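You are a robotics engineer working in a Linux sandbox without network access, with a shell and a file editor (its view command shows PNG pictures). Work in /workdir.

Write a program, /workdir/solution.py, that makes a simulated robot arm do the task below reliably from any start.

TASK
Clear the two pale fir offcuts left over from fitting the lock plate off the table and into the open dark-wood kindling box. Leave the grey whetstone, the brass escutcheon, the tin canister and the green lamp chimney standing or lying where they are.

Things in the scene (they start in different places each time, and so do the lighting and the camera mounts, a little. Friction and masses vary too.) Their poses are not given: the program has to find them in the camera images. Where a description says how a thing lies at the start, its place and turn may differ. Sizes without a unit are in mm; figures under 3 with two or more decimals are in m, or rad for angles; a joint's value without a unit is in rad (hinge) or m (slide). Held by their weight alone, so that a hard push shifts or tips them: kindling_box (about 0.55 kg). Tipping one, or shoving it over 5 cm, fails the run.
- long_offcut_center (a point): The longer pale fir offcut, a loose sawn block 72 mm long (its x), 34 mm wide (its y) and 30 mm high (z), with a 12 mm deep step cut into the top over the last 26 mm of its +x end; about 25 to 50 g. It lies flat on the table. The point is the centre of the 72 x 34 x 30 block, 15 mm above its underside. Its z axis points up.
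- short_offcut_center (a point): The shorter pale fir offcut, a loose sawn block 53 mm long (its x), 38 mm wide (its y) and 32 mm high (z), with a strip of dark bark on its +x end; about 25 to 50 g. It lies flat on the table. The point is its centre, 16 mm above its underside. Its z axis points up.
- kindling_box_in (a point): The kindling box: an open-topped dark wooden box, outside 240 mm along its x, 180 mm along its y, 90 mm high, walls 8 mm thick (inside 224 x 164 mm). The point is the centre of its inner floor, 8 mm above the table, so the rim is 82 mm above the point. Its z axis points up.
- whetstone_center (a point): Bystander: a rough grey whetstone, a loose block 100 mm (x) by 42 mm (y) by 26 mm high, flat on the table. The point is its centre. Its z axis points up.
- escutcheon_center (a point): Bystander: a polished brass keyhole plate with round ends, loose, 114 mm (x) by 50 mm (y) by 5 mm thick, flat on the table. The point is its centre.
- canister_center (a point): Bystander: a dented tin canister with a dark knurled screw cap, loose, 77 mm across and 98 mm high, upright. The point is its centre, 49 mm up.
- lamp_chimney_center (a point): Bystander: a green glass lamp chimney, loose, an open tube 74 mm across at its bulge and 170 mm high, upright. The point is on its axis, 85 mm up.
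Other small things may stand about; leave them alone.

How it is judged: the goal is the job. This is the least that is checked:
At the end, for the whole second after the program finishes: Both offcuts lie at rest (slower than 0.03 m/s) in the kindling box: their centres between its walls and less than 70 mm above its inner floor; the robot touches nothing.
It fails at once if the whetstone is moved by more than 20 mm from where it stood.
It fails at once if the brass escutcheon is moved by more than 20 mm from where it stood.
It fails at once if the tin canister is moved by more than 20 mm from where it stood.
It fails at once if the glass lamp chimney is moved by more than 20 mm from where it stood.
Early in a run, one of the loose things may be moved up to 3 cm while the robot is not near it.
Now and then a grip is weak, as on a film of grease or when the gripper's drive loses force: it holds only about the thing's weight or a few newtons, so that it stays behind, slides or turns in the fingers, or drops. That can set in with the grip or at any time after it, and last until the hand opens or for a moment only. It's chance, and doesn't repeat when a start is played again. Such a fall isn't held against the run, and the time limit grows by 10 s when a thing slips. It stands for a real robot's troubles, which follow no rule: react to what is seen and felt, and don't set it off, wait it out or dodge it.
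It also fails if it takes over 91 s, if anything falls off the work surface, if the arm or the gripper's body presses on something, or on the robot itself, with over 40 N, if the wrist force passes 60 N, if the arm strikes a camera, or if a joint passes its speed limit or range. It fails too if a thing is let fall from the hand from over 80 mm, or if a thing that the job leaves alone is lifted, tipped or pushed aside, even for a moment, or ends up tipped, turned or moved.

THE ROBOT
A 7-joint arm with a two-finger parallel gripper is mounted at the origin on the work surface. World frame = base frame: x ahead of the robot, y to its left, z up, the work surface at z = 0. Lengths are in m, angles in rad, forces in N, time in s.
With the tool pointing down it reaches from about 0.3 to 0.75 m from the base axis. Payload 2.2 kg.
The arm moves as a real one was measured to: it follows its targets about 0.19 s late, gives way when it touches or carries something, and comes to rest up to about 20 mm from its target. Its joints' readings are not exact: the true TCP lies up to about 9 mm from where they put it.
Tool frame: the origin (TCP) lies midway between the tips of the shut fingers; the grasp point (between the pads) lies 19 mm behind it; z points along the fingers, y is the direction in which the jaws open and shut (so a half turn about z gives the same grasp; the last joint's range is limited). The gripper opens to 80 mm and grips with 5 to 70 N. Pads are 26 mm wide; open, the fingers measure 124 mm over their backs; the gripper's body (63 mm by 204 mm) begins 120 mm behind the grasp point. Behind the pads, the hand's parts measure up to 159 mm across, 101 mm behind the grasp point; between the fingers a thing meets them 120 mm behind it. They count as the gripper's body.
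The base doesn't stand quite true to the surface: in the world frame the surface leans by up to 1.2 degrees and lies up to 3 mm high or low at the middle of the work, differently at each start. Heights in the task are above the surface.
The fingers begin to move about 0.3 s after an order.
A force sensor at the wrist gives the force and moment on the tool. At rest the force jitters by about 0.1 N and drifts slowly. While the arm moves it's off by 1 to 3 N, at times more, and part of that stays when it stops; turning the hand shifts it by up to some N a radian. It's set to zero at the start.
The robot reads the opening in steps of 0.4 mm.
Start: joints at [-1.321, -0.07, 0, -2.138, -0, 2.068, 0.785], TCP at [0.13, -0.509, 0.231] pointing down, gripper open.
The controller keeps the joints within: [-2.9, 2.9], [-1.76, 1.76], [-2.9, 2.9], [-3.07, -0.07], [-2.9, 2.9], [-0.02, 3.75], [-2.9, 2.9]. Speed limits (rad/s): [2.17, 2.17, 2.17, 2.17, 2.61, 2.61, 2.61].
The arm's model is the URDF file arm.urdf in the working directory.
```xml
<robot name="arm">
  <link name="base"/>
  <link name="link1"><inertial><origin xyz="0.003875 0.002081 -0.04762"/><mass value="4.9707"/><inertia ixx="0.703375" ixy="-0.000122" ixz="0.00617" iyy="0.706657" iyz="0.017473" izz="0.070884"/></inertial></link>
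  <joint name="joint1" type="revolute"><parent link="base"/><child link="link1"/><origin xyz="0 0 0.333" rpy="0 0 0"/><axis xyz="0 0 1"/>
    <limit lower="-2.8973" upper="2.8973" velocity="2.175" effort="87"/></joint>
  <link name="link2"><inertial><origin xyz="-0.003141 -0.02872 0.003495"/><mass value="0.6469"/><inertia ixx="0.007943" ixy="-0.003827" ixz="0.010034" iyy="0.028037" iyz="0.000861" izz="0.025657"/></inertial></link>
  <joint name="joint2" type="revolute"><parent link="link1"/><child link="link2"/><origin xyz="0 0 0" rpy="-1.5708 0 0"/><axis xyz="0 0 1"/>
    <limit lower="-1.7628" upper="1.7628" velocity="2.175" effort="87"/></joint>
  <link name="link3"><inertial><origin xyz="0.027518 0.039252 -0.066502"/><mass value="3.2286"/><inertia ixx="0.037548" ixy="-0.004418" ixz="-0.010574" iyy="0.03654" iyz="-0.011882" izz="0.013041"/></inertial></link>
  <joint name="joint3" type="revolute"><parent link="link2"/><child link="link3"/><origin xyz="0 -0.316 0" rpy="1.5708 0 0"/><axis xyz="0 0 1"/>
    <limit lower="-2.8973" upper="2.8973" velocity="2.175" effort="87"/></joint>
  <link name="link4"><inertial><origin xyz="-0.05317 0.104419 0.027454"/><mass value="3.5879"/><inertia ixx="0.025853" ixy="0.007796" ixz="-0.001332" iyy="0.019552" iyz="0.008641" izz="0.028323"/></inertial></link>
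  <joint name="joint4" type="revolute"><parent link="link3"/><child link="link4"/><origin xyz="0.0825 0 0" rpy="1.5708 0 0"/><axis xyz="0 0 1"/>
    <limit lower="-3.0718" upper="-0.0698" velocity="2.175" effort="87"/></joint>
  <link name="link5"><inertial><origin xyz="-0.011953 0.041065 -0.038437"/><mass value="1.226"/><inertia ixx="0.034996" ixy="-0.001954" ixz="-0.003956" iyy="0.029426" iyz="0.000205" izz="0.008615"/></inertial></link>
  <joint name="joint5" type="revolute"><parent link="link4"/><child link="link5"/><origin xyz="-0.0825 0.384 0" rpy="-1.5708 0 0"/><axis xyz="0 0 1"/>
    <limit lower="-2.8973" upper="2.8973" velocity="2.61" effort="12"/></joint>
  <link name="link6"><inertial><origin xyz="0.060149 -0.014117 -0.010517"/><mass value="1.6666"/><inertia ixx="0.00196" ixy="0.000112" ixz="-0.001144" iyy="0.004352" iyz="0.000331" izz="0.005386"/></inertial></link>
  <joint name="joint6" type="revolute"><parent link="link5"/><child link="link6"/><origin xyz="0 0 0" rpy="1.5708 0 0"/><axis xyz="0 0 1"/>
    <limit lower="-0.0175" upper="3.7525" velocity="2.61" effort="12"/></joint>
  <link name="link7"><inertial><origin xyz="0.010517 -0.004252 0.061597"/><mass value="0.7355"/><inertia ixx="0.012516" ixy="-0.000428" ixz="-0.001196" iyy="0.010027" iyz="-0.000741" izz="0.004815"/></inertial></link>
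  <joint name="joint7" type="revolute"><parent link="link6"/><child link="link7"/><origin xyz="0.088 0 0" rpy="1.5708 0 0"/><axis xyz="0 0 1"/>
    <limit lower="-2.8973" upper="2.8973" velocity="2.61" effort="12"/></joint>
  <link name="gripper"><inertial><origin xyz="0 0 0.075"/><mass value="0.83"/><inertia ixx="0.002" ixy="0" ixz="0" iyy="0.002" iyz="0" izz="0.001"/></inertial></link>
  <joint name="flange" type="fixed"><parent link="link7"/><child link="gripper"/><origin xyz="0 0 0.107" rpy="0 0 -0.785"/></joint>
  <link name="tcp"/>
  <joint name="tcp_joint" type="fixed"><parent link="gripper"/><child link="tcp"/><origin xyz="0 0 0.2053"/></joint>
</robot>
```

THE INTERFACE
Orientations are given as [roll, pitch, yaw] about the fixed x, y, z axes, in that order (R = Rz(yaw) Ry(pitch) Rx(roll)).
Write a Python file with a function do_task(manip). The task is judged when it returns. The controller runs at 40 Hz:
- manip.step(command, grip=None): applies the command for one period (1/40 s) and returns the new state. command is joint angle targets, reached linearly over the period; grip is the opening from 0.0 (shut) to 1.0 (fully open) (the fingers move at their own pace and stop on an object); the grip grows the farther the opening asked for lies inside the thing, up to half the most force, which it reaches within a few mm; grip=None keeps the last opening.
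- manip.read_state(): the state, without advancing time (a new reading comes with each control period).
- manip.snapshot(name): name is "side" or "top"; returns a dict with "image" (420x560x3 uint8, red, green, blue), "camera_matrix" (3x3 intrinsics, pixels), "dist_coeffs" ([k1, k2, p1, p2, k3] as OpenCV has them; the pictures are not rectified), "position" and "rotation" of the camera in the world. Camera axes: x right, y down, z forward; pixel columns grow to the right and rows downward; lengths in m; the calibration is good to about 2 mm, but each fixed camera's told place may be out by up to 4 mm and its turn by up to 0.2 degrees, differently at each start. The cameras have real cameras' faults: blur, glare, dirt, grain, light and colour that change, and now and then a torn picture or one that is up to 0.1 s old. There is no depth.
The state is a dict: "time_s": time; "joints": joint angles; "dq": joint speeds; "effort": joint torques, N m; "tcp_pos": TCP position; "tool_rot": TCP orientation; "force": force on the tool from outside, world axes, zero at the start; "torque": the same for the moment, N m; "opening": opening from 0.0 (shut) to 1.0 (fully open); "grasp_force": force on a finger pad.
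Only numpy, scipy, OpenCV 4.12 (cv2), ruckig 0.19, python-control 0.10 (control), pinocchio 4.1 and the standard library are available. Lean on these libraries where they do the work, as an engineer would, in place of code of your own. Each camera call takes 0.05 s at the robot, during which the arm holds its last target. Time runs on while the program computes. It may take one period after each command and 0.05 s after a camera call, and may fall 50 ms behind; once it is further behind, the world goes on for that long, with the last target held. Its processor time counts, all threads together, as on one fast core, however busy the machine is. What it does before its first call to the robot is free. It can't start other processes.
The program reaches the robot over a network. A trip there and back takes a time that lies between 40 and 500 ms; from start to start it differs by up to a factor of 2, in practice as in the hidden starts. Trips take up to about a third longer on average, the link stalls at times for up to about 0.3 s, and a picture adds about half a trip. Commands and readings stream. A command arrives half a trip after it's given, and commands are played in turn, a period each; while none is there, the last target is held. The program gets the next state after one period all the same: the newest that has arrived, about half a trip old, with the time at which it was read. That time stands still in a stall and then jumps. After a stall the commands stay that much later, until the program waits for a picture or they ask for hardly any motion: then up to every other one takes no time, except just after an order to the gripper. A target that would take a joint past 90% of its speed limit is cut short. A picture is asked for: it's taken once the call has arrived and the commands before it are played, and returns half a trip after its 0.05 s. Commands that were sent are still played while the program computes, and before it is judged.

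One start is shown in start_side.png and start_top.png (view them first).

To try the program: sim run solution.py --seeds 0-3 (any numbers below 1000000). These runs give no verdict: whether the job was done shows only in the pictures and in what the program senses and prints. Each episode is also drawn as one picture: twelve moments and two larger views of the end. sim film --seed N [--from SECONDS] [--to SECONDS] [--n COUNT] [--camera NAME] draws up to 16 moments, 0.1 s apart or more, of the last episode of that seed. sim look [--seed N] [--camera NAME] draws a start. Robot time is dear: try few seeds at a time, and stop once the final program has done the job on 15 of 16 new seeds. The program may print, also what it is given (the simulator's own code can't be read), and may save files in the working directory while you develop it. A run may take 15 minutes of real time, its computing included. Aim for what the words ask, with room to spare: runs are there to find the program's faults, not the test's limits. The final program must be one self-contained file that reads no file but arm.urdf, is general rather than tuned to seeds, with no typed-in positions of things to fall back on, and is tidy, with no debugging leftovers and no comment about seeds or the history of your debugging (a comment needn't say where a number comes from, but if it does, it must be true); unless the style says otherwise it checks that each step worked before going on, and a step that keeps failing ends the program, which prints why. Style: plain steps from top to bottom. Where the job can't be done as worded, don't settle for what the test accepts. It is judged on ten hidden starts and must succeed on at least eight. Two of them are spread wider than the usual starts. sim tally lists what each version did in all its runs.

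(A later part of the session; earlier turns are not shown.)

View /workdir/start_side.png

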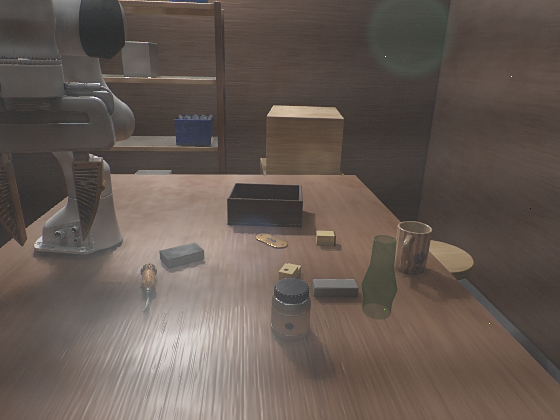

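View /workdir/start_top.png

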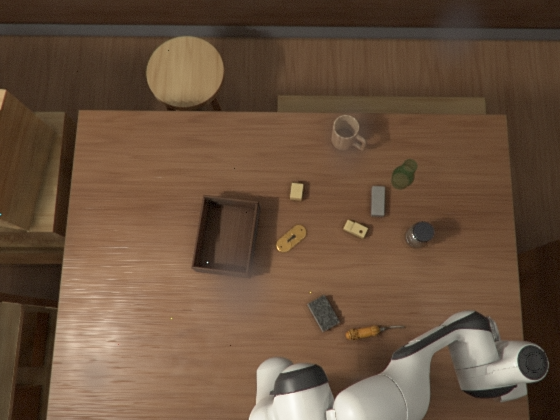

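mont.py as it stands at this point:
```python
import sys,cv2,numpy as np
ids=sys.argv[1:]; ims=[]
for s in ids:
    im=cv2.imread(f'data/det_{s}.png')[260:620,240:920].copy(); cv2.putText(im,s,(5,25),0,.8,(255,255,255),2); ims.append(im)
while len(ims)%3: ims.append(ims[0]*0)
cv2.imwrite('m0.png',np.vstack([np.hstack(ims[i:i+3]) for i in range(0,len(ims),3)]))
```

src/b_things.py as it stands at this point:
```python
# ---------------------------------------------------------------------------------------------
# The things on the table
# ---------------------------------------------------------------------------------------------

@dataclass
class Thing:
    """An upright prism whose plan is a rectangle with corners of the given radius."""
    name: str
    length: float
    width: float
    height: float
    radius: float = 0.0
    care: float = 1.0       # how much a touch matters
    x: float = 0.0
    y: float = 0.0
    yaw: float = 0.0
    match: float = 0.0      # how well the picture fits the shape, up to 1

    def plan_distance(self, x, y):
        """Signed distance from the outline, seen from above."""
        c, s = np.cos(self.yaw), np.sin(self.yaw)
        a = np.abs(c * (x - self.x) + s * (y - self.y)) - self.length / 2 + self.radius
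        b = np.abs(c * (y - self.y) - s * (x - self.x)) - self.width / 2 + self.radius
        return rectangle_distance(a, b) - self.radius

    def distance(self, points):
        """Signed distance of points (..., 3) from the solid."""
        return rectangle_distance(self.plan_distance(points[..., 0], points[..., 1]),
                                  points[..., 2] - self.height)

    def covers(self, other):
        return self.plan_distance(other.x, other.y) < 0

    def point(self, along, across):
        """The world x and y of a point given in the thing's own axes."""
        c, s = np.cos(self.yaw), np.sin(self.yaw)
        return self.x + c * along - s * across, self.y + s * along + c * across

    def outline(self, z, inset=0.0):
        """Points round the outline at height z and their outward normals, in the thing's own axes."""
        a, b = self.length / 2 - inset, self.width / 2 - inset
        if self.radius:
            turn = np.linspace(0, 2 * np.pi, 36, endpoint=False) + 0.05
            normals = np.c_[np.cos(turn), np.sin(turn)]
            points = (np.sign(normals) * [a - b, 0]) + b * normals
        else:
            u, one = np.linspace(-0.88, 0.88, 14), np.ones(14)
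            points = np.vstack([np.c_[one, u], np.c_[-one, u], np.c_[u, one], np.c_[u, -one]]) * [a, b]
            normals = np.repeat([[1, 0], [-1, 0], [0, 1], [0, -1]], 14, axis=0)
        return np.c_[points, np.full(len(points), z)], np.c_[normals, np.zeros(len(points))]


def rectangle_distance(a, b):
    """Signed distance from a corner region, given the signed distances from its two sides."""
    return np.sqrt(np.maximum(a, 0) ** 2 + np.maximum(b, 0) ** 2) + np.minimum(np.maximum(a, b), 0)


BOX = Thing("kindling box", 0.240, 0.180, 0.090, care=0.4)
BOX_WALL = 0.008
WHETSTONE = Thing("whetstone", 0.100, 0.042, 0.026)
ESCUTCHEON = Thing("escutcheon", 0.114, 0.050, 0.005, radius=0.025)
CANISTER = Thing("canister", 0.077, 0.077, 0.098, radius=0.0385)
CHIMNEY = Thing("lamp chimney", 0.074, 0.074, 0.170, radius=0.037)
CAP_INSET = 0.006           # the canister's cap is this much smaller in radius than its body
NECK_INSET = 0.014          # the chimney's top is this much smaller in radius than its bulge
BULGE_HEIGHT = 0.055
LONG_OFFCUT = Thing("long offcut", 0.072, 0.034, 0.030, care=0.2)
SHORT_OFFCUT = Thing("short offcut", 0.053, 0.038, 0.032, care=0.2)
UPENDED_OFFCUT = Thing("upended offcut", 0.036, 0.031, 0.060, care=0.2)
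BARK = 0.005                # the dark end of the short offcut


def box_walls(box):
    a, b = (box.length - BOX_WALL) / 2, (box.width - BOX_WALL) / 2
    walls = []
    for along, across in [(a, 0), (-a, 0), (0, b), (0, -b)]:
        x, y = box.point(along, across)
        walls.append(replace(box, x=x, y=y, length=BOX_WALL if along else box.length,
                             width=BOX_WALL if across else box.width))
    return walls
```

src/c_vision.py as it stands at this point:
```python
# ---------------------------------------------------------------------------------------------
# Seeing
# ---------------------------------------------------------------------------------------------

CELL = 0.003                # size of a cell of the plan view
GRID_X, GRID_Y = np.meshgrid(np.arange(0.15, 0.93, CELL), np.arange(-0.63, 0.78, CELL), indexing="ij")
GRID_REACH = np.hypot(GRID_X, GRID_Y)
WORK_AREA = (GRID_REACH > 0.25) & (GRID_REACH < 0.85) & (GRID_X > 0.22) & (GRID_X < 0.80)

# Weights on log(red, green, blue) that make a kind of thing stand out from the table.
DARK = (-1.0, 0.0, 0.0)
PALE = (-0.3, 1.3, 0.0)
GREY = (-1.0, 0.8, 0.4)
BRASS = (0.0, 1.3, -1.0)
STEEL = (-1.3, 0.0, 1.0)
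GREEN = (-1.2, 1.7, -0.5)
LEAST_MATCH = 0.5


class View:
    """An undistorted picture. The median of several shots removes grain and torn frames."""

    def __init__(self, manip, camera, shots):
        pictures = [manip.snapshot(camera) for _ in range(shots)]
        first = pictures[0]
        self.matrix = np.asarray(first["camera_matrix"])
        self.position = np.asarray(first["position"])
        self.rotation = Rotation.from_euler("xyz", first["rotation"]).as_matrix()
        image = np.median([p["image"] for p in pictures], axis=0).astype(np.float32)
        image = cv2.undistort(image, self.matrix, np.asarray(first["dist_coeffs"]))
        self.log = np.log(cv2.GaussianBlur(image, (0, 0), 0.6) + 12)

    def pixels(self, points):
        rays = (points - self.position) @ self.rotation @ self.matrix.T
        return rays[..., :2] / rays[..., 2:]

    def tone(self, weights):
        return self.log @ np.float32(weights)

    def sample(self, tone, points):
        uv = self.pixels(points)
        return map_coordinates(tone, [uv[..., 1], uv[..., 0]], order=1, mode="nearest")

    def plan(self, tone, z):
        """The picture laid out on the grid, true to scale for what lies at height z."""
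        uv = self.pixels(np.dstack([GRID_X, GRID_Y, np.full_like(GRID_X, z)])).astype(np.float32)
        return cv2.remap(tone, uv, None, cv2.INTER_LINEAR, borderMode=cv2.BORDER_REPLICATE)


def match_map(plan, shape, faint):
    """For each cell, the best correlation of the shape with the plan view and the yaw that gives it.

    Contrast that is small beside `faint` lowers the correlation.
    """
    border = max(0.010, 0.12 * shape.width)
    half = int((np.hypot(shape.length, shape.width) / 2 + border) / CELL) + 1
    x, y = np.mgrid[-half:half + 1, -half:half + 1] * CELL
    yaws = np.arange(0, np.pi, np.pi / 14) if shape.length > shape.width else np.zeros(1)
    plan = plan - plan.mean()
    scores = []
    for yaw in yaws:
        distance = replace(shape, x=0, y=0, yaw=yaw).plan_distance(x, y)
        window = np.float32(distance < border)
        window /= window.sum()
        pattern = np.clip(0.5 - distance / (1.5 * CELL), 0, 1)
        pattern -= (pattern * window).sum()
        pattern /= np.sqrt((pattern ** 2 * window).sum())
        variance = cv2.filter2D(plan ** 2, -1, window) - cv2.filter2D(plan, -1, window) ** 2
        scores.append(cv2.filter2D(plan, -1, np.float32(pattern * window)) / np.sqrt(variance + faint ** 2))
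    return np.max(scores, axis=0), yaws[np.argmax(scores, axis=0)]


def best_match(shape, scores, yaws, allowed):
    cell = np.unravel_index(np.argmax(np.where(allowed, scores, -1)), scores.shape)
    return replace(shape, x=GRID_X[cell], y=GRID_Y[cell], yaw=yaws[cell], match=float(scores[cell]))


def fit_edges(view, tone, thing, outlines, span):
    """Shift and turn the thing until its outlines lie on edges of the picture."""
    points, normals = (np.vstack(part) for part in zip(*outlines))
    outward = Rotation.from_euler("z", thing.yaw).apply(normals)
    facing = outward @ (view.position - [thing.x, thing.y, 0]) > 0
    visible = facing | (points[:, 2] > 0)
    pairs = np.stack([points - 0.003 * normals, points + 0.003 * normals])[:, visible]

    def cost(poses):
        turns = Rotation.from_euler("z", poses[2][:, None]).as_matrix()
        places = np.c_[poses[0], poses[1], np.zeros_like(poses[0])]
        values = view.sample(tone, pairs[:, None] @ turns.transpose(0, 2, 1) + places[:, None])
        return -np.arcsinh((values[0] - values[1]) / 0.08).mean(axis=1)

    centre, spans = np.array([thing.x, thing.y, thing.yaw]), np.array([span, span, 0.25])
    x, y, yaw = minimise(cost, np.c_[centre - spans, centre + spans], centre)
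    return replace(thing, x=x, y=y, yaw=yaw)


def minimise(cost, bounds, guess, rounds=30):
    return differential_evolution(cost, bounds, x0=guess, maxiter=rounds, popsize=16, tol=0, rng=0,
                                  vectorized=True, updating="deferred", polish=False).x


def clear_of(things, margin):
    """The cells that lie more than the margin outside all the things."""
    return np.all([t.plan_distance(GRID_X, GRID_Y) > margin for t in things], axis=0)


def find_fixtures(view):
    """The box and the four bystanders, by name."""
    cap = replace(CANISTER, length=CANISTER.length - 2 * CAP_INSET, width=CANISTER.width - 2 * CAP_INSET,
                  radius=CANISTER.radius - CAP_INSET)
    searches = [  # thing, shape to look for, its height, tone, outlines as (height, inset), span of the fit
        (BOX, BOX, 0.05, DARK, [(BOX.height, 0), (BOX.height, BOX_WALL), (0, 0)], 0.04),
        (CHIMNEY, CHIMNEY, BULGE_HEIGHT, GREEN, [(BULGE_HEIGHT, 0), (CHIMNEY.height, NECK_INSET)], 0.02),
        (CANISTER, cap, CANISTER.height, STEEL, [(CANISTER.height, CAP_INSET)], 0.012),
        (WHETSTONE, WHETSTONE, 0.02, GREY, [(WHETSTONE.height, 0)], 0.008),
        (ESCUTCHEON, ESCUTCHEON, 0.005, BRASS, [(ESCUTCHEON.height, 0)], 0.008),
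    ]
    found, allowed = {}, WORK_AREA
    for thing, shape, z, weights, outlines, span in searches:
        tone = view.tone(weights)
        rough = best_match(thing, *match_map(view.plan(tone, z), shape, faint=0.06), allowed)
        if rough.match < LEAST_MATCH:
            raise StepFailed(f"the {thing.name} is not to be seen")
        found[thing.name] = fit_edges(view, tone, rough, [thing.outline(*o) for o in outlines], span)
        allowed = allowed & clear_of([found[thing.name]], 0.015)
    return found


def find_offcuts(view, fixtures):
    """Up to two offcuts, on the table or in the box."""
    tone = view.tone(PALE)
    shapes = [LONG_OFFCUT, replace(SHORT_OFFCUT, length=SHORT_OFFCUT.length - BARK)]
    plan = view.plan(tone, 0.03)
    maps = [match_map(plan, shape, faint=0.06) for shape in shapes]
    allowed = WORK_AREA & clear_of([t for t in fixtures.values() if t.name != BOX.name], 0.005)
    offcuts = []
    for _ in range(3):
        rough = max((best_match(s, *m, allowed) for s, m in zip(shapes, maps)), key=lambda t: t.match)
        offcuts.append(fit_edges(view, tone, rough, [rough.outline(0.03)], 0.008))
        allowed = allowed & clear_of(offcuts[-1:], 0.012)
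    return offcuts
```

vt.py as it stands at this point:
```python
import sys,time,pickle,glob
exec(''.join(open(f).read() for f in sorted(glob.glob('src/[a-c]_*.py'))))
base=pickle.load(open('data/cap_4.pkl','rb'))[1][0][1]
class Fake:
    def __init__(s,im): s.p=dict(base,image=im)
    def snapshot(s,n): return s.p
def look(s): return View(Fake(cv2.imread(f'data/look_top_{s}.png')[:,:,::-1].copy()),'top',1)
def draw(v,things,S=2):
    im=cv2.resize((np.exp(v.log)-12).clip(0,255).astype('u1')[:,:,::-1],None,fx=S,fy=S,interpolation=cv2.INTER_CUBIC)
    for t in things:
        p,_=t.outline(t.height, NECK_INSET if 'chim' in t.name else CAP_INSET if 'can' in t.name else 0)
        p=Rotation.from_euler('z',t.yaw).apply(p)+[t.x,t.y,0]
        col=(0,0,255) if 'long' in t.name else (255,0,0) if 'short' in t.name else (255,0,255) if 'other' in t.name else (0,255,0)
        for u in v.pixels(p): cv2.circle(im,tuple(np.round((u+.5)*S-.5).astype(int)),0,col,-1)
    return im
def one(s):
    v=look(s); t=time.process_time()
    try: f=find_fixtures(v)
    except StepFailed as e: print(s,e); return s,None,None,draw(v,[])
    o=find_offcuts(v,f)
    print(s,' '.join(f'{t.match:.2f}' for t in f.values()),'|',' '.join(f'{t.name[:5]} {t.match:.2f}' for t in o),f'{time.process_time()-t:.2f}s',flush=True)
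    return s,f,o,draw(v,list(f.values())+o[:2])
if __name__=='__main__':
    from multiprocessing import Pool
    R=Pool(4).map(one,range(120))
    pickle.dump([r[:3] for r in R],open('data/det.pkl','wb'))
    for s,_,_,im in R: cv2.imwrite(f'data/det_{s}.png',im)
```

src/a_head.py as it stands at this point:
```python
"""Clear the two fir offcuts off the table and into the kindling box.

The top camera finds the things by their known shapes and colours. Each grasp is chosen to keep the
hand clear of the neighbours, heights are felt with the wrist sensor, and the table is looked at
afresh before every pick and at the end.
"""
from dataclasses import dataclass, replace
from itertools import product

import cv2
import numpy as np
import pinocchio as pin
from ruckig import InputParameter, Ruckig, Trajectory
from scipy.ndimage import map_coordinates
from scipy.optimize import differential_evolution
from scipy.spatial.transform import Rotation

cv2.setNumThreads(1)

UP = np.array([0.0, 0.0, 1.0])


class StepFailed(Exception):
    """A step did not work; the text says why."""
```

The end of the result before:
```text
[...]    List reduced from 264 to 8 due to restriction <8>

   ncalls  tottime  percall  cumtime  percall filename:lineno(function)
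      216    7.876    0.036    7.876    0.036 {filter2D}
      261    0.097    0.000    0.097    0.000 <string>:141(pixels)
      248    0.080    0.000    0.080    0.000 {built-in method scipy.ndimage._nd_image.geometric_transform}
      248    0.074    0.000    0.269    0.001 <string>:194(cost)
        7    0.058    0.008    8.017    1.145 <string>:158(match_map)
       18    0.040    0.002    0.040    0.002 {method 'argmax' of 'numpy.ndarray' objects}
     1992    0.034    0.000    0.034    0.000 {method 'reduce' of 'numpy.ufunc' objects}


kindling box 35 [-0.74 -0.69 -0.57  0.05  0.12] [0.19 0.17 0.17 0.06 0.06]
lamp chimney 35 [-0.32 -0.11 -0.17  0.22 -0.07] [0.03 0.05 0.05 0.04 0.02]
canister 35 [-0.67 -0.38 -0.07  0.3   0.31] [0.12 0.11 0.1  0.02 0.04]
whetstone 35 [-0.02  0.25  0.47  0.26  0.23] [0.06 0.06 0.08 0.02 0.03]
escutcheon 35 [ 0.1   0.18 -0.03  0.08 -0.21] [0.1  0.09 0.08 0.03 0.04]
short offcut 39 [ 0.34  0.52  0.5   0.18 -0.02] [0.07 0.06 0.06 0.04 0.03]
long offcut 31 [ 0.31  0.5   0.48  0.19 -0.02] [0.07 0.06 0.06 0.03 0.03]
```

```bash
cd /workdir; sed -i 's/^from scipy.ndimage import map_coordinates/from scipy import fft/' src/a_head.py; sed -i '/^UPENDED/d' src/b_things.py
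python - <<'E'
import re
p='src/b_things.py'; s=open(p).read()
s=s.replace('''    def outline(self, z''','''    def to_world(self, points):
        return np.c_[(*self.point(points[:, 0], points[:, 1]), points[:, 2])]

    def outline(self, z''')
open(p,'w').write(s)
E
cat > src/c_vision.py <<'E'
# ---------------------------------------------------------------------------------------------
# Seeing
# ---------------------------------------------------------------------------------------------

CELL = 0.003                # size of a cell of the plan view
GRID_X, GRID_Y = np.mgrid[0:256, 0:480] * CELL + np.array([0.15, -0.64])[:, None, None]
GRID_REACH = np.hypot(GRID_X, GRID_Y)
WORK_AREA = (GRID_REACH > 0.24) & (GRID_REACH < 0.88) & (GRID_X > 0.20) & (GRID_X < 0.82)

# For each kind of thing: weights on log(red, green, blue) that make it stand out from the table,
# and how much its log(red, green, blue) typically differs from the table's.
DARK = (-1.0, 0.0, 0.0), (-0.74, -0.69, -0.57)
GREEN = (-1.4, 2.0, -0.9), (-0.32, -0.11, -0.17)
STEEL = (-1.3, 0.0, 1.0), (-0.67, -0.38, -0.07)
GREY = (-1.0, 0.8, 0.4), (-0.02, 0.25, 0.47)
BRASS = (-0.2, 1.4, -1.1), (0.10, 0.18, -0.03)
PALE = (-0.3, 1.3, 0.0), (0.33, 0.51, 0.49)
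HUE_AXES = np.array([[0.3, 0, 0], [-1, 1, 0], [0, -1, 1]])  # brightness counts for less than hue
LEAST_FIXTURE_MATCH = 0.3
LEAST_OFFCUT_MATCH = 0.55


class View:
    """An undistorted picture. The median of several shots removes grain and torn frames."""

    def __init__(self, manip, camera, shots):
        pictures = [manip.snapshot(camera) for _ in range(shots)]
        first = pictures[0]
        self.matrix = np.asarray(first["camera_matrix"])
        self.position = np.asarray(first["position"])
        self.rotation = Rotation.from_euler("xyz", first["rotation"]).as_matrix()
        image = np.median([p["image"] for p in pictures], axis=0).astype(np.float32)
        image = cv2.undistort(image, self.matrix, np.asarray(first["dist_coeffs"]))
        self.log = np.log(cv2.GaussianBlur(image, (0, 0), 0.6) + 12)

    def pixels(self, points):
        rays = np.float32(points - self.position) @ np.float32(self.rotation @ self.matrix.T)
        return rays[..., :2] / rays[..., 2:]

    def tone(self, colour):
        return self.log @ np.float32(colour[0])

    def sample(self, image, points):
        """The image's values at world points of shape (rows, columns, 3)."""
        return cv2.remap(image, self.pixels(points), None, cv2.INTER_LINEAR, borderMode=cv2.BORDER_REPLICATE)

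    def plan(self, image, z):
        """The image laid out on the grid, true to scale for what lies at height z."""
        return self.sample(image, np.dstack([GRID_X, GRID_Y, np.full_like(GRID_X, z)]))


def correlate_shape(plan, shape):
    """For each cell, the best correlation of the shape with the plan view, and the yaw that gives it."""
    border = max(0.010, 0.12 * shape.width)
    half = int((np.hypot(shape.length, shape.width) / 2 + border) / CELL) + 1
    x, y = np.mgrid[-half:half + 1, -half:half + 1] * CELL
    yaws = np.arange(12) * np.pi / 12 if shape.length > shape.width else np.zeros(1)
    plan = plan - plan.mean()
    values, squares = fft.rfft2(plan), fft.rfft2(plan ** 2)
    scores = []
    for yaw in yaws:
        distance = replace(shape, x=0, y=0, yaw=yaw).plan_distance(x, y)
        window = (distance < border) / np.sum(distance < border)
        pattern = np.clip(0.5 - distance / (1.5 * CELL), 0, 1)
        pattern -= (pattern * window).sum()
        pattern *= window / np.sqrt((pattern ** 2 * window).sum())
        window, pattern = fft.rfft2(np.float32([window, pattern]), plan.shape)
        variance = fft.irfft2(squares * window) - fft.irfft2(values * window) ** 2
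        scores.append(fft.irfft2(values * pattern) / np.sqrt(variance + 0.05 ** 2))  # faint marks score low
    scores = np.roll(scores, (-half, -half), axis=(1, 2))
    return scores.max(axis=0), yaws[scores.argmax(axis=0)]


def clear_of(things, margin):
    """The cells that lie more than the margin outside all the things."""
    return np.all([t.plan_distance(GRID_X, GRID_Y) > margin for t in things], axis=0)


def candidates(view, shape, z, colour, allowed):
    """Likely places of a shape at height z, rated by both form and colour, the best first."""
    scores, yaws = correlate_shape(view.plan(view.tone(colour), z), shape)
    peaks = np.argwhere(allowed & (scores == cv2.dilate(scores, np.ones((11, 11)))))
    found = []
    for cell in sorted(map(tuple, peaks), key=lambda c: -scores[c])[:8]:
        thing = replace(shape, x=GRID_X[cell], y=GRID_Y[cell], yaw=yaws[cell])
        rings = np.array([thing.to_world(thing.outline(z, inset)[0]) for inset in (0.009, -0.014)])
        inside, outside = np.median(view.sample(view.log, rings), axis=1)
        seen, known = HUE_AXES @ (inside - outside), HUE_AXES @ colour[1]
        agreement = seen @ known / (np.linalg.norm(seen) * np.linalg.norm(known) + 1e-6)
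        found.append(replace(thing, match=float(scores[cell] * max(agreement, 0))))
    return sorted(found, key=lambda t: -t.match)


def fit_edges(view, colour, thing, outlines, span):
    """Shift and turn the thing until its outlines, given as (height, inset), lie on edges of the picture.

    Returns the thing and the strength of those edges.
    """
    tone = view.tone(colour)
    points, normals = (np.vstack(part) for part in zip(*(thing.outline(*o) for o in outlines)))
    facing = Rotation.from_euler("z", thing.yaw).apply(normals) @ (view.position - [thing.x, thing.y, 0]) > 0
    visible = facing | (points[:, 2] > 0)
    pairs = np.vstack([(points - 0.003 * normals)[visible], (points + 0.003 * normals)[visible]])
    pose = np.array([thing.x, thing.y, thing.yaw])
    step = np.array([0.004, 0.004, 0.006 / thing.length])
    counts = np.ceil([span, span, 0.2 * (thing.length > thing.width)] / step)
    for _ in range(4):
        poses = pose + np.mgrid[tuple(slice(-n, n + 1) for n in counts)].reshape(3, -1).T * step
        turns = Rotation.from_euler("z", poses[:, 2:]).as_matrix()
        placed = pairs @ turns.transpose(0, 2, 1) + (poses * [1, 1, 0])[:, None]
        inside, outside = np.hsplit(view.sample(tone, placed), 2)
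        strength = np.arcsinh((inside - outside) / 0.04).mean(axis=1)
        pose, step, counts = poses[strength.argmax()], step / 2, np.minimum(counts, 2)
    return replace(thing, x=pose[0], y=pose[1], yaw=pose[2]), strength.max()


def find_fixtures(view):
    """The box, followed by the four bystanders."""
    cap = 2 * (CANISTER.radius - CAP_INSET)
    searches = [  # thing, the shape that shows and its height, colour, outlines, span of the fit
        (BOX, BOX, 0.05, DARK, [(BOX.height, 0), (BOX.height, BOX_WALL), (0, 0)], 0.05),
        (CHIMNEY, CHIMNEY, BULGE_HEIGHT, GREEN, [(BULGE_HEIGHT, 0), (CHIMNEY.height, NECK_INSET)], 0.02),
        (WHETSTONE, WHETSTONE, 0.02, GREY, [(WHETSTONE.height, 0)], 0.008),
        (CANISTER, Thing("cap", cap, cap, 0, cap / 2), CANISTER.height, STEEL, [(CANISTER.height, CAP_INSET)], 0.012),
        (ESCUTCHEON, ESCUTCHEON, ESCUTCHEON.height, BRASS, [(ESCUTCHEON.height, 0)], 0.008),
    ]
    found, allowed = [], WORK_AREA
    for thing, shape, z, colour, outlines, span in searches:
        best = candidates(view, shape, z, colour, allowed)[0]
        if best.match < LEAST_FIXTURE_MATCH:
            raise StepFailed(f"the {thing.name} is not to be seen")
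        turns = [0, np.pi / 2] if thing is BOX else [0]  # with its shadow the box can look square
        guesses = [replace(thing, x=best.x, y=best.y, yaw=best.yaw + t, match=best.match) for t in turns]
        found.append(max((fit_edges(view, colour, g, outlines, span) for g in guesses), key=lambda f: f[1])[0])
        allowed = allowed & clear_of(found[-1:], 0.015)
    return found


def find_offcuts(view, bystanders):
    """The offcuts that can be seen, on the table or in the box."""
    pale_part = replace(SHORT_OFFCUT, length=SHORT_OFFCUT.length - BARK)
    allowed = WORK_AREA
    longs, shorts = ([t for t in candidates(view, shape, shape.height, PALE, allowed)]
                     for shape in (LONG_OFFCUT, pale_part))
    view.dbg = longs, shorts
    pairs = [(a, b) for a, b in product(longs, shorts) if a.plan_distance(b.x, b.y) > 0.012]
    best = max(pairs, key=lambda pair: sum(max(t.match, LEAST_OFFCUT_MATCH) for t in pair))
    return [fit_edges(view, PALE, t, [(t.height, 0)], 0.008)[0] for t in best]


E
python - <<'E'
s=open('vt.py').read()
s=s.replace("for t in f.values())","for t in f)").replace("list(f.values())","f")
s=s.replace("f'{time.process_time()-t:.2f}s'","'| junk',[round(max(c.match for c in L if all(t.plan_distance(c.x,c.y)>.012 for t in o)),2) for L in v.dbg],'cross',[round(max([0]+[c.match for c in L if t.plan_distance(c.x,c.y)<.005]),2) for L,t in zip(v.dbg,o[::-1])],f'{time.process_time()-t:.2f}s'")
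open('vt.py','w').write(s)
E
OMP_NUM_THREADS=1 OPENBLAS_NUM_THREADS=1 python vt.py | sort -n; python mont.py 0 9 11 13 17 18 26 39 59 65 72 88
```

View /workdir/m0.png

```text
0 0.48 0.69 0.90 0.90 0.80 | long  0.80 short 0.84 | junk [0.53, 0.54] cross [0.54, 0.77] 2.33s
1 0.55 0.66 0.89 0.89 0.81 | long  0.79 short 0.89 | junk [0.53, 0.52] cross [0.69, 0.88] 1.13s
2 0.55 0.65 0.83 0.89 0.76 | long  0.81 short 0.87 | junk [0.52, 0.41] cross [0.68, 0.79] 1.65s
3 0.52 0.71 0.92 0.91 0.82 | long  0.81 short 0.90 | junk [0.55, 0.55] cross [0.66, 0.75] 2.01s
4 0.56 0.68 0.92 0.90 0.78 | long  0.85 short 0.90 | junk [0.48, 0.5] cross [0.64, 0.75] 1.79s
5 0.49 0.69 0.92 0.90 0.76 | long  0.89 short 0.90 | junk [0.48, 0.45] cross [0.68, 0.79] 1.66s
6 0.58 0.69 0.87 0.88 0.71 | long  0.83 short 0.87 | junk [0.43, 0.52] cross [0.64, 0.8] 1.31s
7 0.47 0.70 0.92 0.91 0.80 | long  0.86 short 0.90 | junk [0.61, 0.56] cross [0.7, 0.74] 1.54s
8 0.50 0.72 0.90 0.91 0.79 | long  0.90 short 0.89 | junk [0.55, 0.52] cross [0.7, 0.79] 2.42s
9 0.49 0.68 0.88 0.90 0.80 | long  0.86 short 0.86 | junk [0.51, 0.47] cross [0.62, 0.76] 1.04s
10 0.54 0.70 0.93 0.91 0.80 | long  0.85 short 0.88 | junk [0.58, 0.49] cross [0.62, 0.74] 1.89s
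11 0.49 0.67 0.85 0.89 0.68 | long  0.87 short 0.86 | junk [0.56, 0.47] cross [0.61, 0.77] 1.54s
12 0.57 0.68 0.88 0.92 0.75 | long  0.80 short 0.92 | junk [0.53, 0.52] cross [0.66, 0.83] 1.40s
13 0.45 0.66 0.86 0.90 0.81 | long  0.90 short 0.83 | junk [0.56, 0.47] cross [0.65, 0.77] 1.56s
14 0.58 0.69 0.83 0.90 0.81 | long  0.86 short 0.84 | junk [0.52, 0.49] cross [0.64, 0.76] 1.36s
15 0.52 0.69 0.91 0.91 0.82 | long  0.80 short 0.85 | junk [0.49, 0.42] cross [0.64, 0.8] 2.22s
16 0.49 0.67 0.87 0.90 0.75 | long  0.86 short 0.90 | junk [0.51, 0.48] cross [0.68, 0.74] 2.27s
17 0.49 0.73 0.90 0.89 0.77 | long  0.83 short 0.80 | junk [0.56, 0.51] cross [0.56, 0.83] 0.91s
18 0.56 0.66 0.92 0.91 0.79 | long  0.75 short 0.89 | junk [0.46, 0.43] cross [0.64, 0.85] 1.88s
19 0.55 0.70 0.92 0.90 0.79 | long  0.81 short 0.93 | junk [0.49, 0.49] cross [0.68, 0.72] 1.57s
20 0.60 0.69 0.88 0.88 0.80 | long  0.89 short 0.88 | junk [0.61, 0.62] cross [0.7, 0.76] 1.27s
21 0.51 0.69 0.90 0.92 0.79 | long  0.87 short 0.88 | junk [0.51, 0.54] cross [0.69, 0.73] 0.97s
22 0.52 0.70 0.83 0.90 0.83 | long  0.82 short 0.86 | junk [0.45, 0.42] cross [0.73, 0.78] 1.36s
23 0.45 0.71 0.91 0.84 0.82 | long  0.79 short 0.89 | junk [0.5, 0.49] cross [0.62, 0.76] 0.96s
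24 0.54 0.69 0.93 0.89 0.76 | long  0.82 short 0.86 | junk [0.42, 0.43] cross [0.63, 0.73] 2.49s
25 0.57 0.70 0.83 0.89 0.76 | long  0.78 short 0.83 | junk [0.58, 0.65] cross [0.64, 0.8] 1.15s
26 0.51 0.71 0.88 0.92 0.79 | long  0.77 short 0.74 | junk [0.44, 0.41] cross [0.64, 0.72] 1.86s
27 0.61 0.73 0.87 0.90 0.81 | long  0.85 short 0.86 | junk [0.5, 0.53] cross [0.58, 0.8] 1.65s
28 0.55 0.71 0.92 0.90 0.67 | long  0.90 short 0.90 | junk [0.59, 0.55] cross [0.65, 0.78] 1.77s
29 0.54 0.68 0.90 0.89 0.75 | long  0.87 short 0.88 | junk [0.44, 0.46] cross [0.67, 0.78] 1.78s
30 0.51 0.68 0.91 0.92 0.78 | long  0.82 short 0.82 | junk [0.47, 0.46] cross [0.62, 0.79] 0.96s
31 0.53 0.71 0.92 0.91 0.81 | long  0.87 short 0.85 | junk [0.58, 0.52] cross [0.63, 0.76] 1.72s
32 0.43 0.67 0.85 0.91 0.72 | long  0.81 short 0.85 | junk [0.55, 0.56] cross [0.64, 0.72] 1.98s
33 0.44 0.69 0.91 0.88 0.72 | long  0.83 short 0.86 | junk [0.46, 0.49] cross [0.71, 0.73] 1.05s
34 0.56 0.74 0.89 0.88 0.78 | long  0.83 short 0.91 | junk [0.59, 0.61] cross [0.57, 0.76] 1.87s
35 0.55 0.69 0.91 0.91 0.77 | long  0.84 short 0.87 | junk [0.48, 0.39] cross [0.64, 0.8] 1.14s
36 0.46 0.71 0.88 0.88 0.75 | long  0.85 short 0.89 | junk [0.5, 0.53] cross [0.68, 0.75] 0.93s
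37 0.45 0.56 0.92 0.68 0.63 | long  0.72 short 0.81 | junk [0.53, 0.53] cross [0.59, 0.79] 1.17s
38 0.49 0.69 0.93 0.90 0.79 | long  0.86 short 0.89 | junk [0.49, 0.44] cross [0.63, 0.76] 0.95s
39 0.51 0.68 0.93 0.92 0.71 | long  0.69 short 0.87 | junk [0.46, 0.45] cross [0.66, 0.68] 1.08s
40 0.53 0.69 0.89 0.87 0.85 | long  0.84 short 0.91 | junk [0.65, 0.63] cross [0.68, 0.78] 1.12s
41 0.55 0.70 0.85 0.90 0.79 | long  0.86 short 0.89 | junk [0.57, 0.53] cross [0.68, 0.74] 1.40s
42 0.53 0.70 0.85 0.89 0.77 | long  0.89 short 0.89 | junk [0.48, 0.48] cross [0.68, 0.76] 1.30s
43 0.53 0.70 0.93 0.90 0.79 | long  0.88 short 0.85 | junk [0.52, 0.53] cross [0.66, 0.82] 1.67s
44 0.53 0.70 0.87 0.89 0.71 | long  0.86 short 0.85 | junk [0.52, 0.52] cross [0.6, 0.77] 1.05s
45 0.68 0.70 0.89 0.90 0.77 | long  0.75 short 0.72 | junk [0.46, 0.45] cross [0.53, 0.68] 1.12s
46 0.59 0.72 0.88 0.90 0.78 | long  0.87 short 0.89 | junk [0.49, 0.52] cross [0.64, 0.8] 1.07s
47 0.54 0.69 0.86 0.90 0.80 | long  0.85 short 0.85 | junk [0.59, 0.57] cross [0.67, 0.78] 1.23s
48 0.58 0.69 0.86 0.87 0.69 | long  0.86 short 0.92 | junk [0.55, 0.58] cross [0.7, 0.8] 1.02s
49 0.55 0.67 0.91 0.90 0.78 | long  0.86 short 0.87 | junk [0.47, 0.43] cross [0.58, 0.84] 1.47s
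50 0.49 0.72 0.92 0.91 0.73 | long  0.88 short 0.90 | junk [0.5, 0.55] cross [0.62, 0.76] 1.73s
51 0.61 0.69 0.91 0.87 0.79 | long  0.84 short 0.87 | junk [0.63, 0.61] cross [0.64, 0.77] 1.00s
52 0.54 0.70 0.88 0.90 0.72 | long  0.82 short 0.86 | junk [0.46, 0.48] cross [0.6, 0.72] 0.97s
53 0.53 0.70 0.91 0.90 0.79 | long  0.87 short 0.91 | junk [0.5, 0.54] cross [0.68, 0.8] 0.97s
54 0.55 0.72 0.87 0.87 0.76 | long  0.67 short 0.82 | junk [0.57, 0.63] cross [0.59, 0.61] 1.01s
55 0.54 0.71 0.89 0.89 0.83 | long  0.80 short 0.86 | junk [0.51, 0.47] cross [0.62, 0.81] 1.06s
56 0.47 0.71 0.92 0.90 0.78 | long  0.79 short 0.80 | junk [0.52, 0.58] cross [0.57, 0.7] 1.87s
57 0.54 0.70 0.87 0.89 0.75 | long  0.83 short 0.87 | junk [0.59, 0.59] cross [0.65, 0.78] 1.53s
58 0.56 0.67 0.89 0.90 0.76 | long  0.86 short 0.89 | junk [0.53, 0.55] cross [0.66, 0.76] 0.91s
59 0.57 0.70 0.92 0.89 0.78 | long  0.65 short 0.87 | junk [0.51, 0.52] cross [0.74, 0.59] 0.97s
60 0.50 0.70 0.83 0.92 0.78 | long  0.81 short 0.89 | junk [0.46, 0.46] cross [0.66, 0.81] 0.89s
61 0.53 0.71 0.92 0.89 0.69 | long  0.86 short 0.90 | junk [0.5, 0.49] cross [0.71, 0.75] 0.99s
62 0.71 0.72 0.92 0.90 0.83 | long  0.87 short 0.91 | junk [0.58, 0.59] cross [0.59, 0.79] 1.10s
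63 0.57 0.69 0.93 0.88 0.81 | long  0.85 short 0.92 | junk [0.51, 0.6] cross [0.68, 0.81] 1.32s
64 0.56 0.69 0.85 0.89 0.75 | long  0.82 short 0.87 | junk [0.46, 0.45] cross [0.67, 0.73] 1.26s
65 0.51 0.66 0.88 0.89 0.60 | long  0.79 short 0.82 | junk [0.39, 0.45] cross [0.54, 0.73] 1.24s
66 0.50 0.69 0.92 0.91 0.73 | long  0.87 short 0.87 | junk [0.48, 0.48] cross [0.67, 0.74] 2.45s
67 0.51 0.72 0.89 0.89 0.82 | long  0.88 short 0.88 | junk [0.53, 0.48] cross [0.69, 0.75] 2.54s
68 0.55 0.69 0.86 0.92 0.84 | long  0.84 short 0.89 | junk [0.53, 0.54] cross [0.65, 0.76] 2.35s
69 0.59 0.66 0.87 0.88 0.68 | long  0.81 short 0.82 | junk [0.45, 0.43] cross [0.68, 0.74] 1.09s
70 0.41 0.39 0.88 0.43 0.81 | long  0.85 short 0.86 | junk [0.43, 0.45] cross [0.6, 0.81] 2.66s
71 0.48 0.69 0.91 0.91 0.78 | long  0.87 short 0.87 | junk [0.48, 0.38] cross [0.69, 0.78] 1.15s
72 0.45 0.65 0.83 0.86 0.66 | long  0.59 short 0.83 | junk [0.59, 0.54] cross [0.65, 0.48] 1.27s
73 0.62 0.71 0.91 0.89 0.78 | long  0.86 short 0.87 | junk [0.46, 0.48] cross [0.69, 0.77] 1.81s
74 0.50 0.73 0.85 0.88 0.80 | long  0.84 short 0.89 | junk [0.51, 0.52] cross [0.69, 0.73] 1.18s
75 0.50 0.69 0.93 0.91 0.74 | long  0.82 short 0.91 | junk [0.5, 0.51] cross [0.67, 0.83] 1.56s
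76 0.53 0.63 0.88 0.88 0.68 | long  0.81 short 0.90 | junk [0.61, 0.58] cross [0.65, 0.75] 2.77s
77 0.48 0.71 0.93 0.88 0.85 | long  0.90 short 0.87 | junk [0.55, 0.56] cross [0.63, 0.79] 1.04s
78 0.53 0.70 0.87 0.91 0.78 | long  0.89 short 0.92 | junk [0.53, 0.51] cross [0.65, 0.78] 3.19s
79 0.68 0.68 0.86 0.91 0.77 | long  0.84 short 0.89 | junk [0.54, 0.57] cross [0.67, 0.77] 1.56s
80 0.51 0.70 0.84 0.90 0.81 | long  0.86 short 0.89 | junk [0.58, 0.59] cross [0.63, 0.77] 1.01s
81 0.56 0.68 0.91 0.89 0.71 | long  0.85 short 0.87 | junk [0.49, 0.47] cross [0.64, 0.8] 2.13s
82 0.55 0.68 0.88 0.91 0.77 | long  0.86 short 0.94 | junk [0.49, 0.44] cross [0.69, 0.74] 2.02s
83 0.39 0.72 0.89 0.89 0.57 | long  0.84 short 0.88 | junk [0.52, 0.48] cross [0.71, 0.74] 2.91s
84 0.48 0.70 0.87 0.91 0.85 | long  0.83 short 0.89 | junk [0.56, 0.57] cross [0.68, 0.78] 1.53s
85 0.48 0.74 0.89 0.91 0.77 | long  0.88 short 0.89 | junk [0.4, 0.43] cross [0.65, 0.78] 2.72s
86 0.45 0.71 0.93 0.89 0.68 | long  0.83 short 0.89 | junk [0.54, 0.6] cross [0.69, 0.86] 1.60s
87 0.58 0.67 0.89 0.87 0.59 | long  0.80 short 0.88 | junk [0.47, 0.51] cross [0.65, 0.78] 2.20s
88 0.48 0.47 0.85 0.90 0.76 | long  0.81 short 0.89 | junk [0.56, 0.47] cross [0.63, 0.85] 1.07s
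89 0.54 0.65 0.87 0.88 0.47 | long  0.84 short 0.89 | junk [0.48, 0.47] cross [0.7, 0.76] 2.01s
90 0.59 0.70 0.90 0.89 0.74 | long  0.84 short 0.62 | junk [0.5, 0.43] cross [0.48, 0.78] 2.37s
91 0.52 0.70 0.87 0.90 0.75 | long  0.89 short 0.90 | junk [0.47, 0.48] cross [0.64, 0.74] 2.71s
92 0.58 0.72 0.84 0.88 0.83 | long  0.90 short 0.91 | junk [0.49, 0.51] cross [0.65, 0.79] 1.22s
93 0.50 0.69 0.90 0.90 0.72 | long  0.88 short 0.90 | junk [0.52, 0.52] cross [0.63, 0.79] 2.74s
94 0.46 0.70 0.88 0.87 0.83 | long  0.85 short 0.86 | junk [0.43, 0.45] cross [0.68, 0.8] 1.65s
95 0.69 0.73 0.91 0.88 0.70 | long  0.91 short 0.93 | junk [0.56, 0.53] cross [0.6, 0.78] 1.60s
96 0.54 0.71 0.93 0.90 0.81 | long  0.88 short 0.87 | junk [0.49, 0.44] cross [0.67, 0.76] 1.91s
97 0.54 0.70 0.83 0.88 0.59 | long  0.85 short 0.85 | junk [0.66, 0.6] cross [0.61, 0.78] 1.11s
98 0.48 0.69 0.93 0.89 0.81 | long  0.88 short 0.90 | junk [0.53, 0.53] cross [0.67, 0.77] 0.93s
99 0.46 0.71 0.88 0.93 0.78 | long  0.88 short 0.86 | junk [0.48, 0.46] cross [0.6, 0.79] 1.79s
100 0.47 0.73 0.88 0.87 0.78 | long  0.86 short 0.89 | junk [0.53, 0.54] cross [0.67, 0.75] 2.66s
101 0.61 0.72 0.85 0.91 0.74 | long  0.77 short 0.89 | junk [0.42, 0.43] cross [0.66, 0.71] 2.23s
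102 0.50 0.67 0.90 0.91 0.66 | long  0.78 short 0.90 | junk [0.42, 0.46] cross [0.67, 0.87] 2.31s
103 0.57 0.70 0.91 0.92 0.80 | long  0.87 short 0.88 | junk [0.49, 0.56] cross [0.75, 0.81] 2.42s
104 0.45 0.70 0.89 0.90 0.83 | long  0.84 short 0.88 | junk [0.47, 0.48] cross [0.71, 0.76] 1.68s
105 0.59 0.70 0.92 0.89 0.78 | long  0.83 short 0.90 | junk [0.46, 0.42] cross [0.68, 0.85] 1.20s
106 0.55 0.68 0.91 0.89 0.79 | long  0.88 short 0.89 | junk [0.55, 0.42] cross [0.63, 0.78] 1.49s
107 0.46 0.70 0.86 0.89 0.74 | long  0.84 short 0.89 | junk [0.58, 0.54] cross [0.71, 0.82] 1.30s
108 0.52 0.69 0.85 0.89 0.77 | long  0.84 short 0.87 | junk [0.51, 0.5] cross [0.67, 0.74] 2.14s
109 0.45 0.70 0.88 0.91 0.80 | long  0.84 short 0.86 | junk [0.53, 0.53] cross [0.67, 0.78] 2.20s
110 0.54 0.70 0.91 0.91 0.80 | long  0.86 short 0.89 | junk [0.42, 0.45] cross [0.63, 0.75] 2.18s
111 0.58 0.71 0.89 0.90 0.70 | long  0.88 short 0.88 | junk [0.52, 0.58] cross [0.66, 0.79] 2.26s
112 0.55 0.71 0.90 0.91 0.73 | long  0.84 short 0.88 | junk [0.49, 0.44] cross [0.64, 0.77] 1.54s
113 0.57 0.70 0.89 0.90 0.79 | long  0.88 short 0.88 | junk [0.5, 0.43] cross [0.6, 0.74] 1.91s
114 0.53 0.70 0.86 0.90 0.80 | long  0.84 short 0.86 | junk [0.51, 0.5] cross [0.62, 0.82] 2.42s
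115 0.52 0.70 0.82 0.89 0.70 | long  0.82 short 0.88 | junk [0.49, 0.53] cross [0.66, 0.72] 2.15s
116 0.54 0.67 0.78 0.89 0.76 | long  0.81 short 0.79 | junk [0.52, 0.49] cross [0.6, 0.77] 1.86s
117 0.57 0.71 0.87 0.85 0.80 | long  0.83 short 0.86 | junk [0.55, 0.48] cross [0.67, 0.72] 2.16s
118 0.59 0.69 0.91 0.88 0.68 | long  0.82 short 0.85 | junk [0.59, 0.63] cross [0.69, 0.84] 1.67s
119 0.56 0.71 0.93 0.91 0.75 | long  0.84 short 0.92 | junk [0.53, 0.54] cross [0.63, 0.76] 1.05s
```

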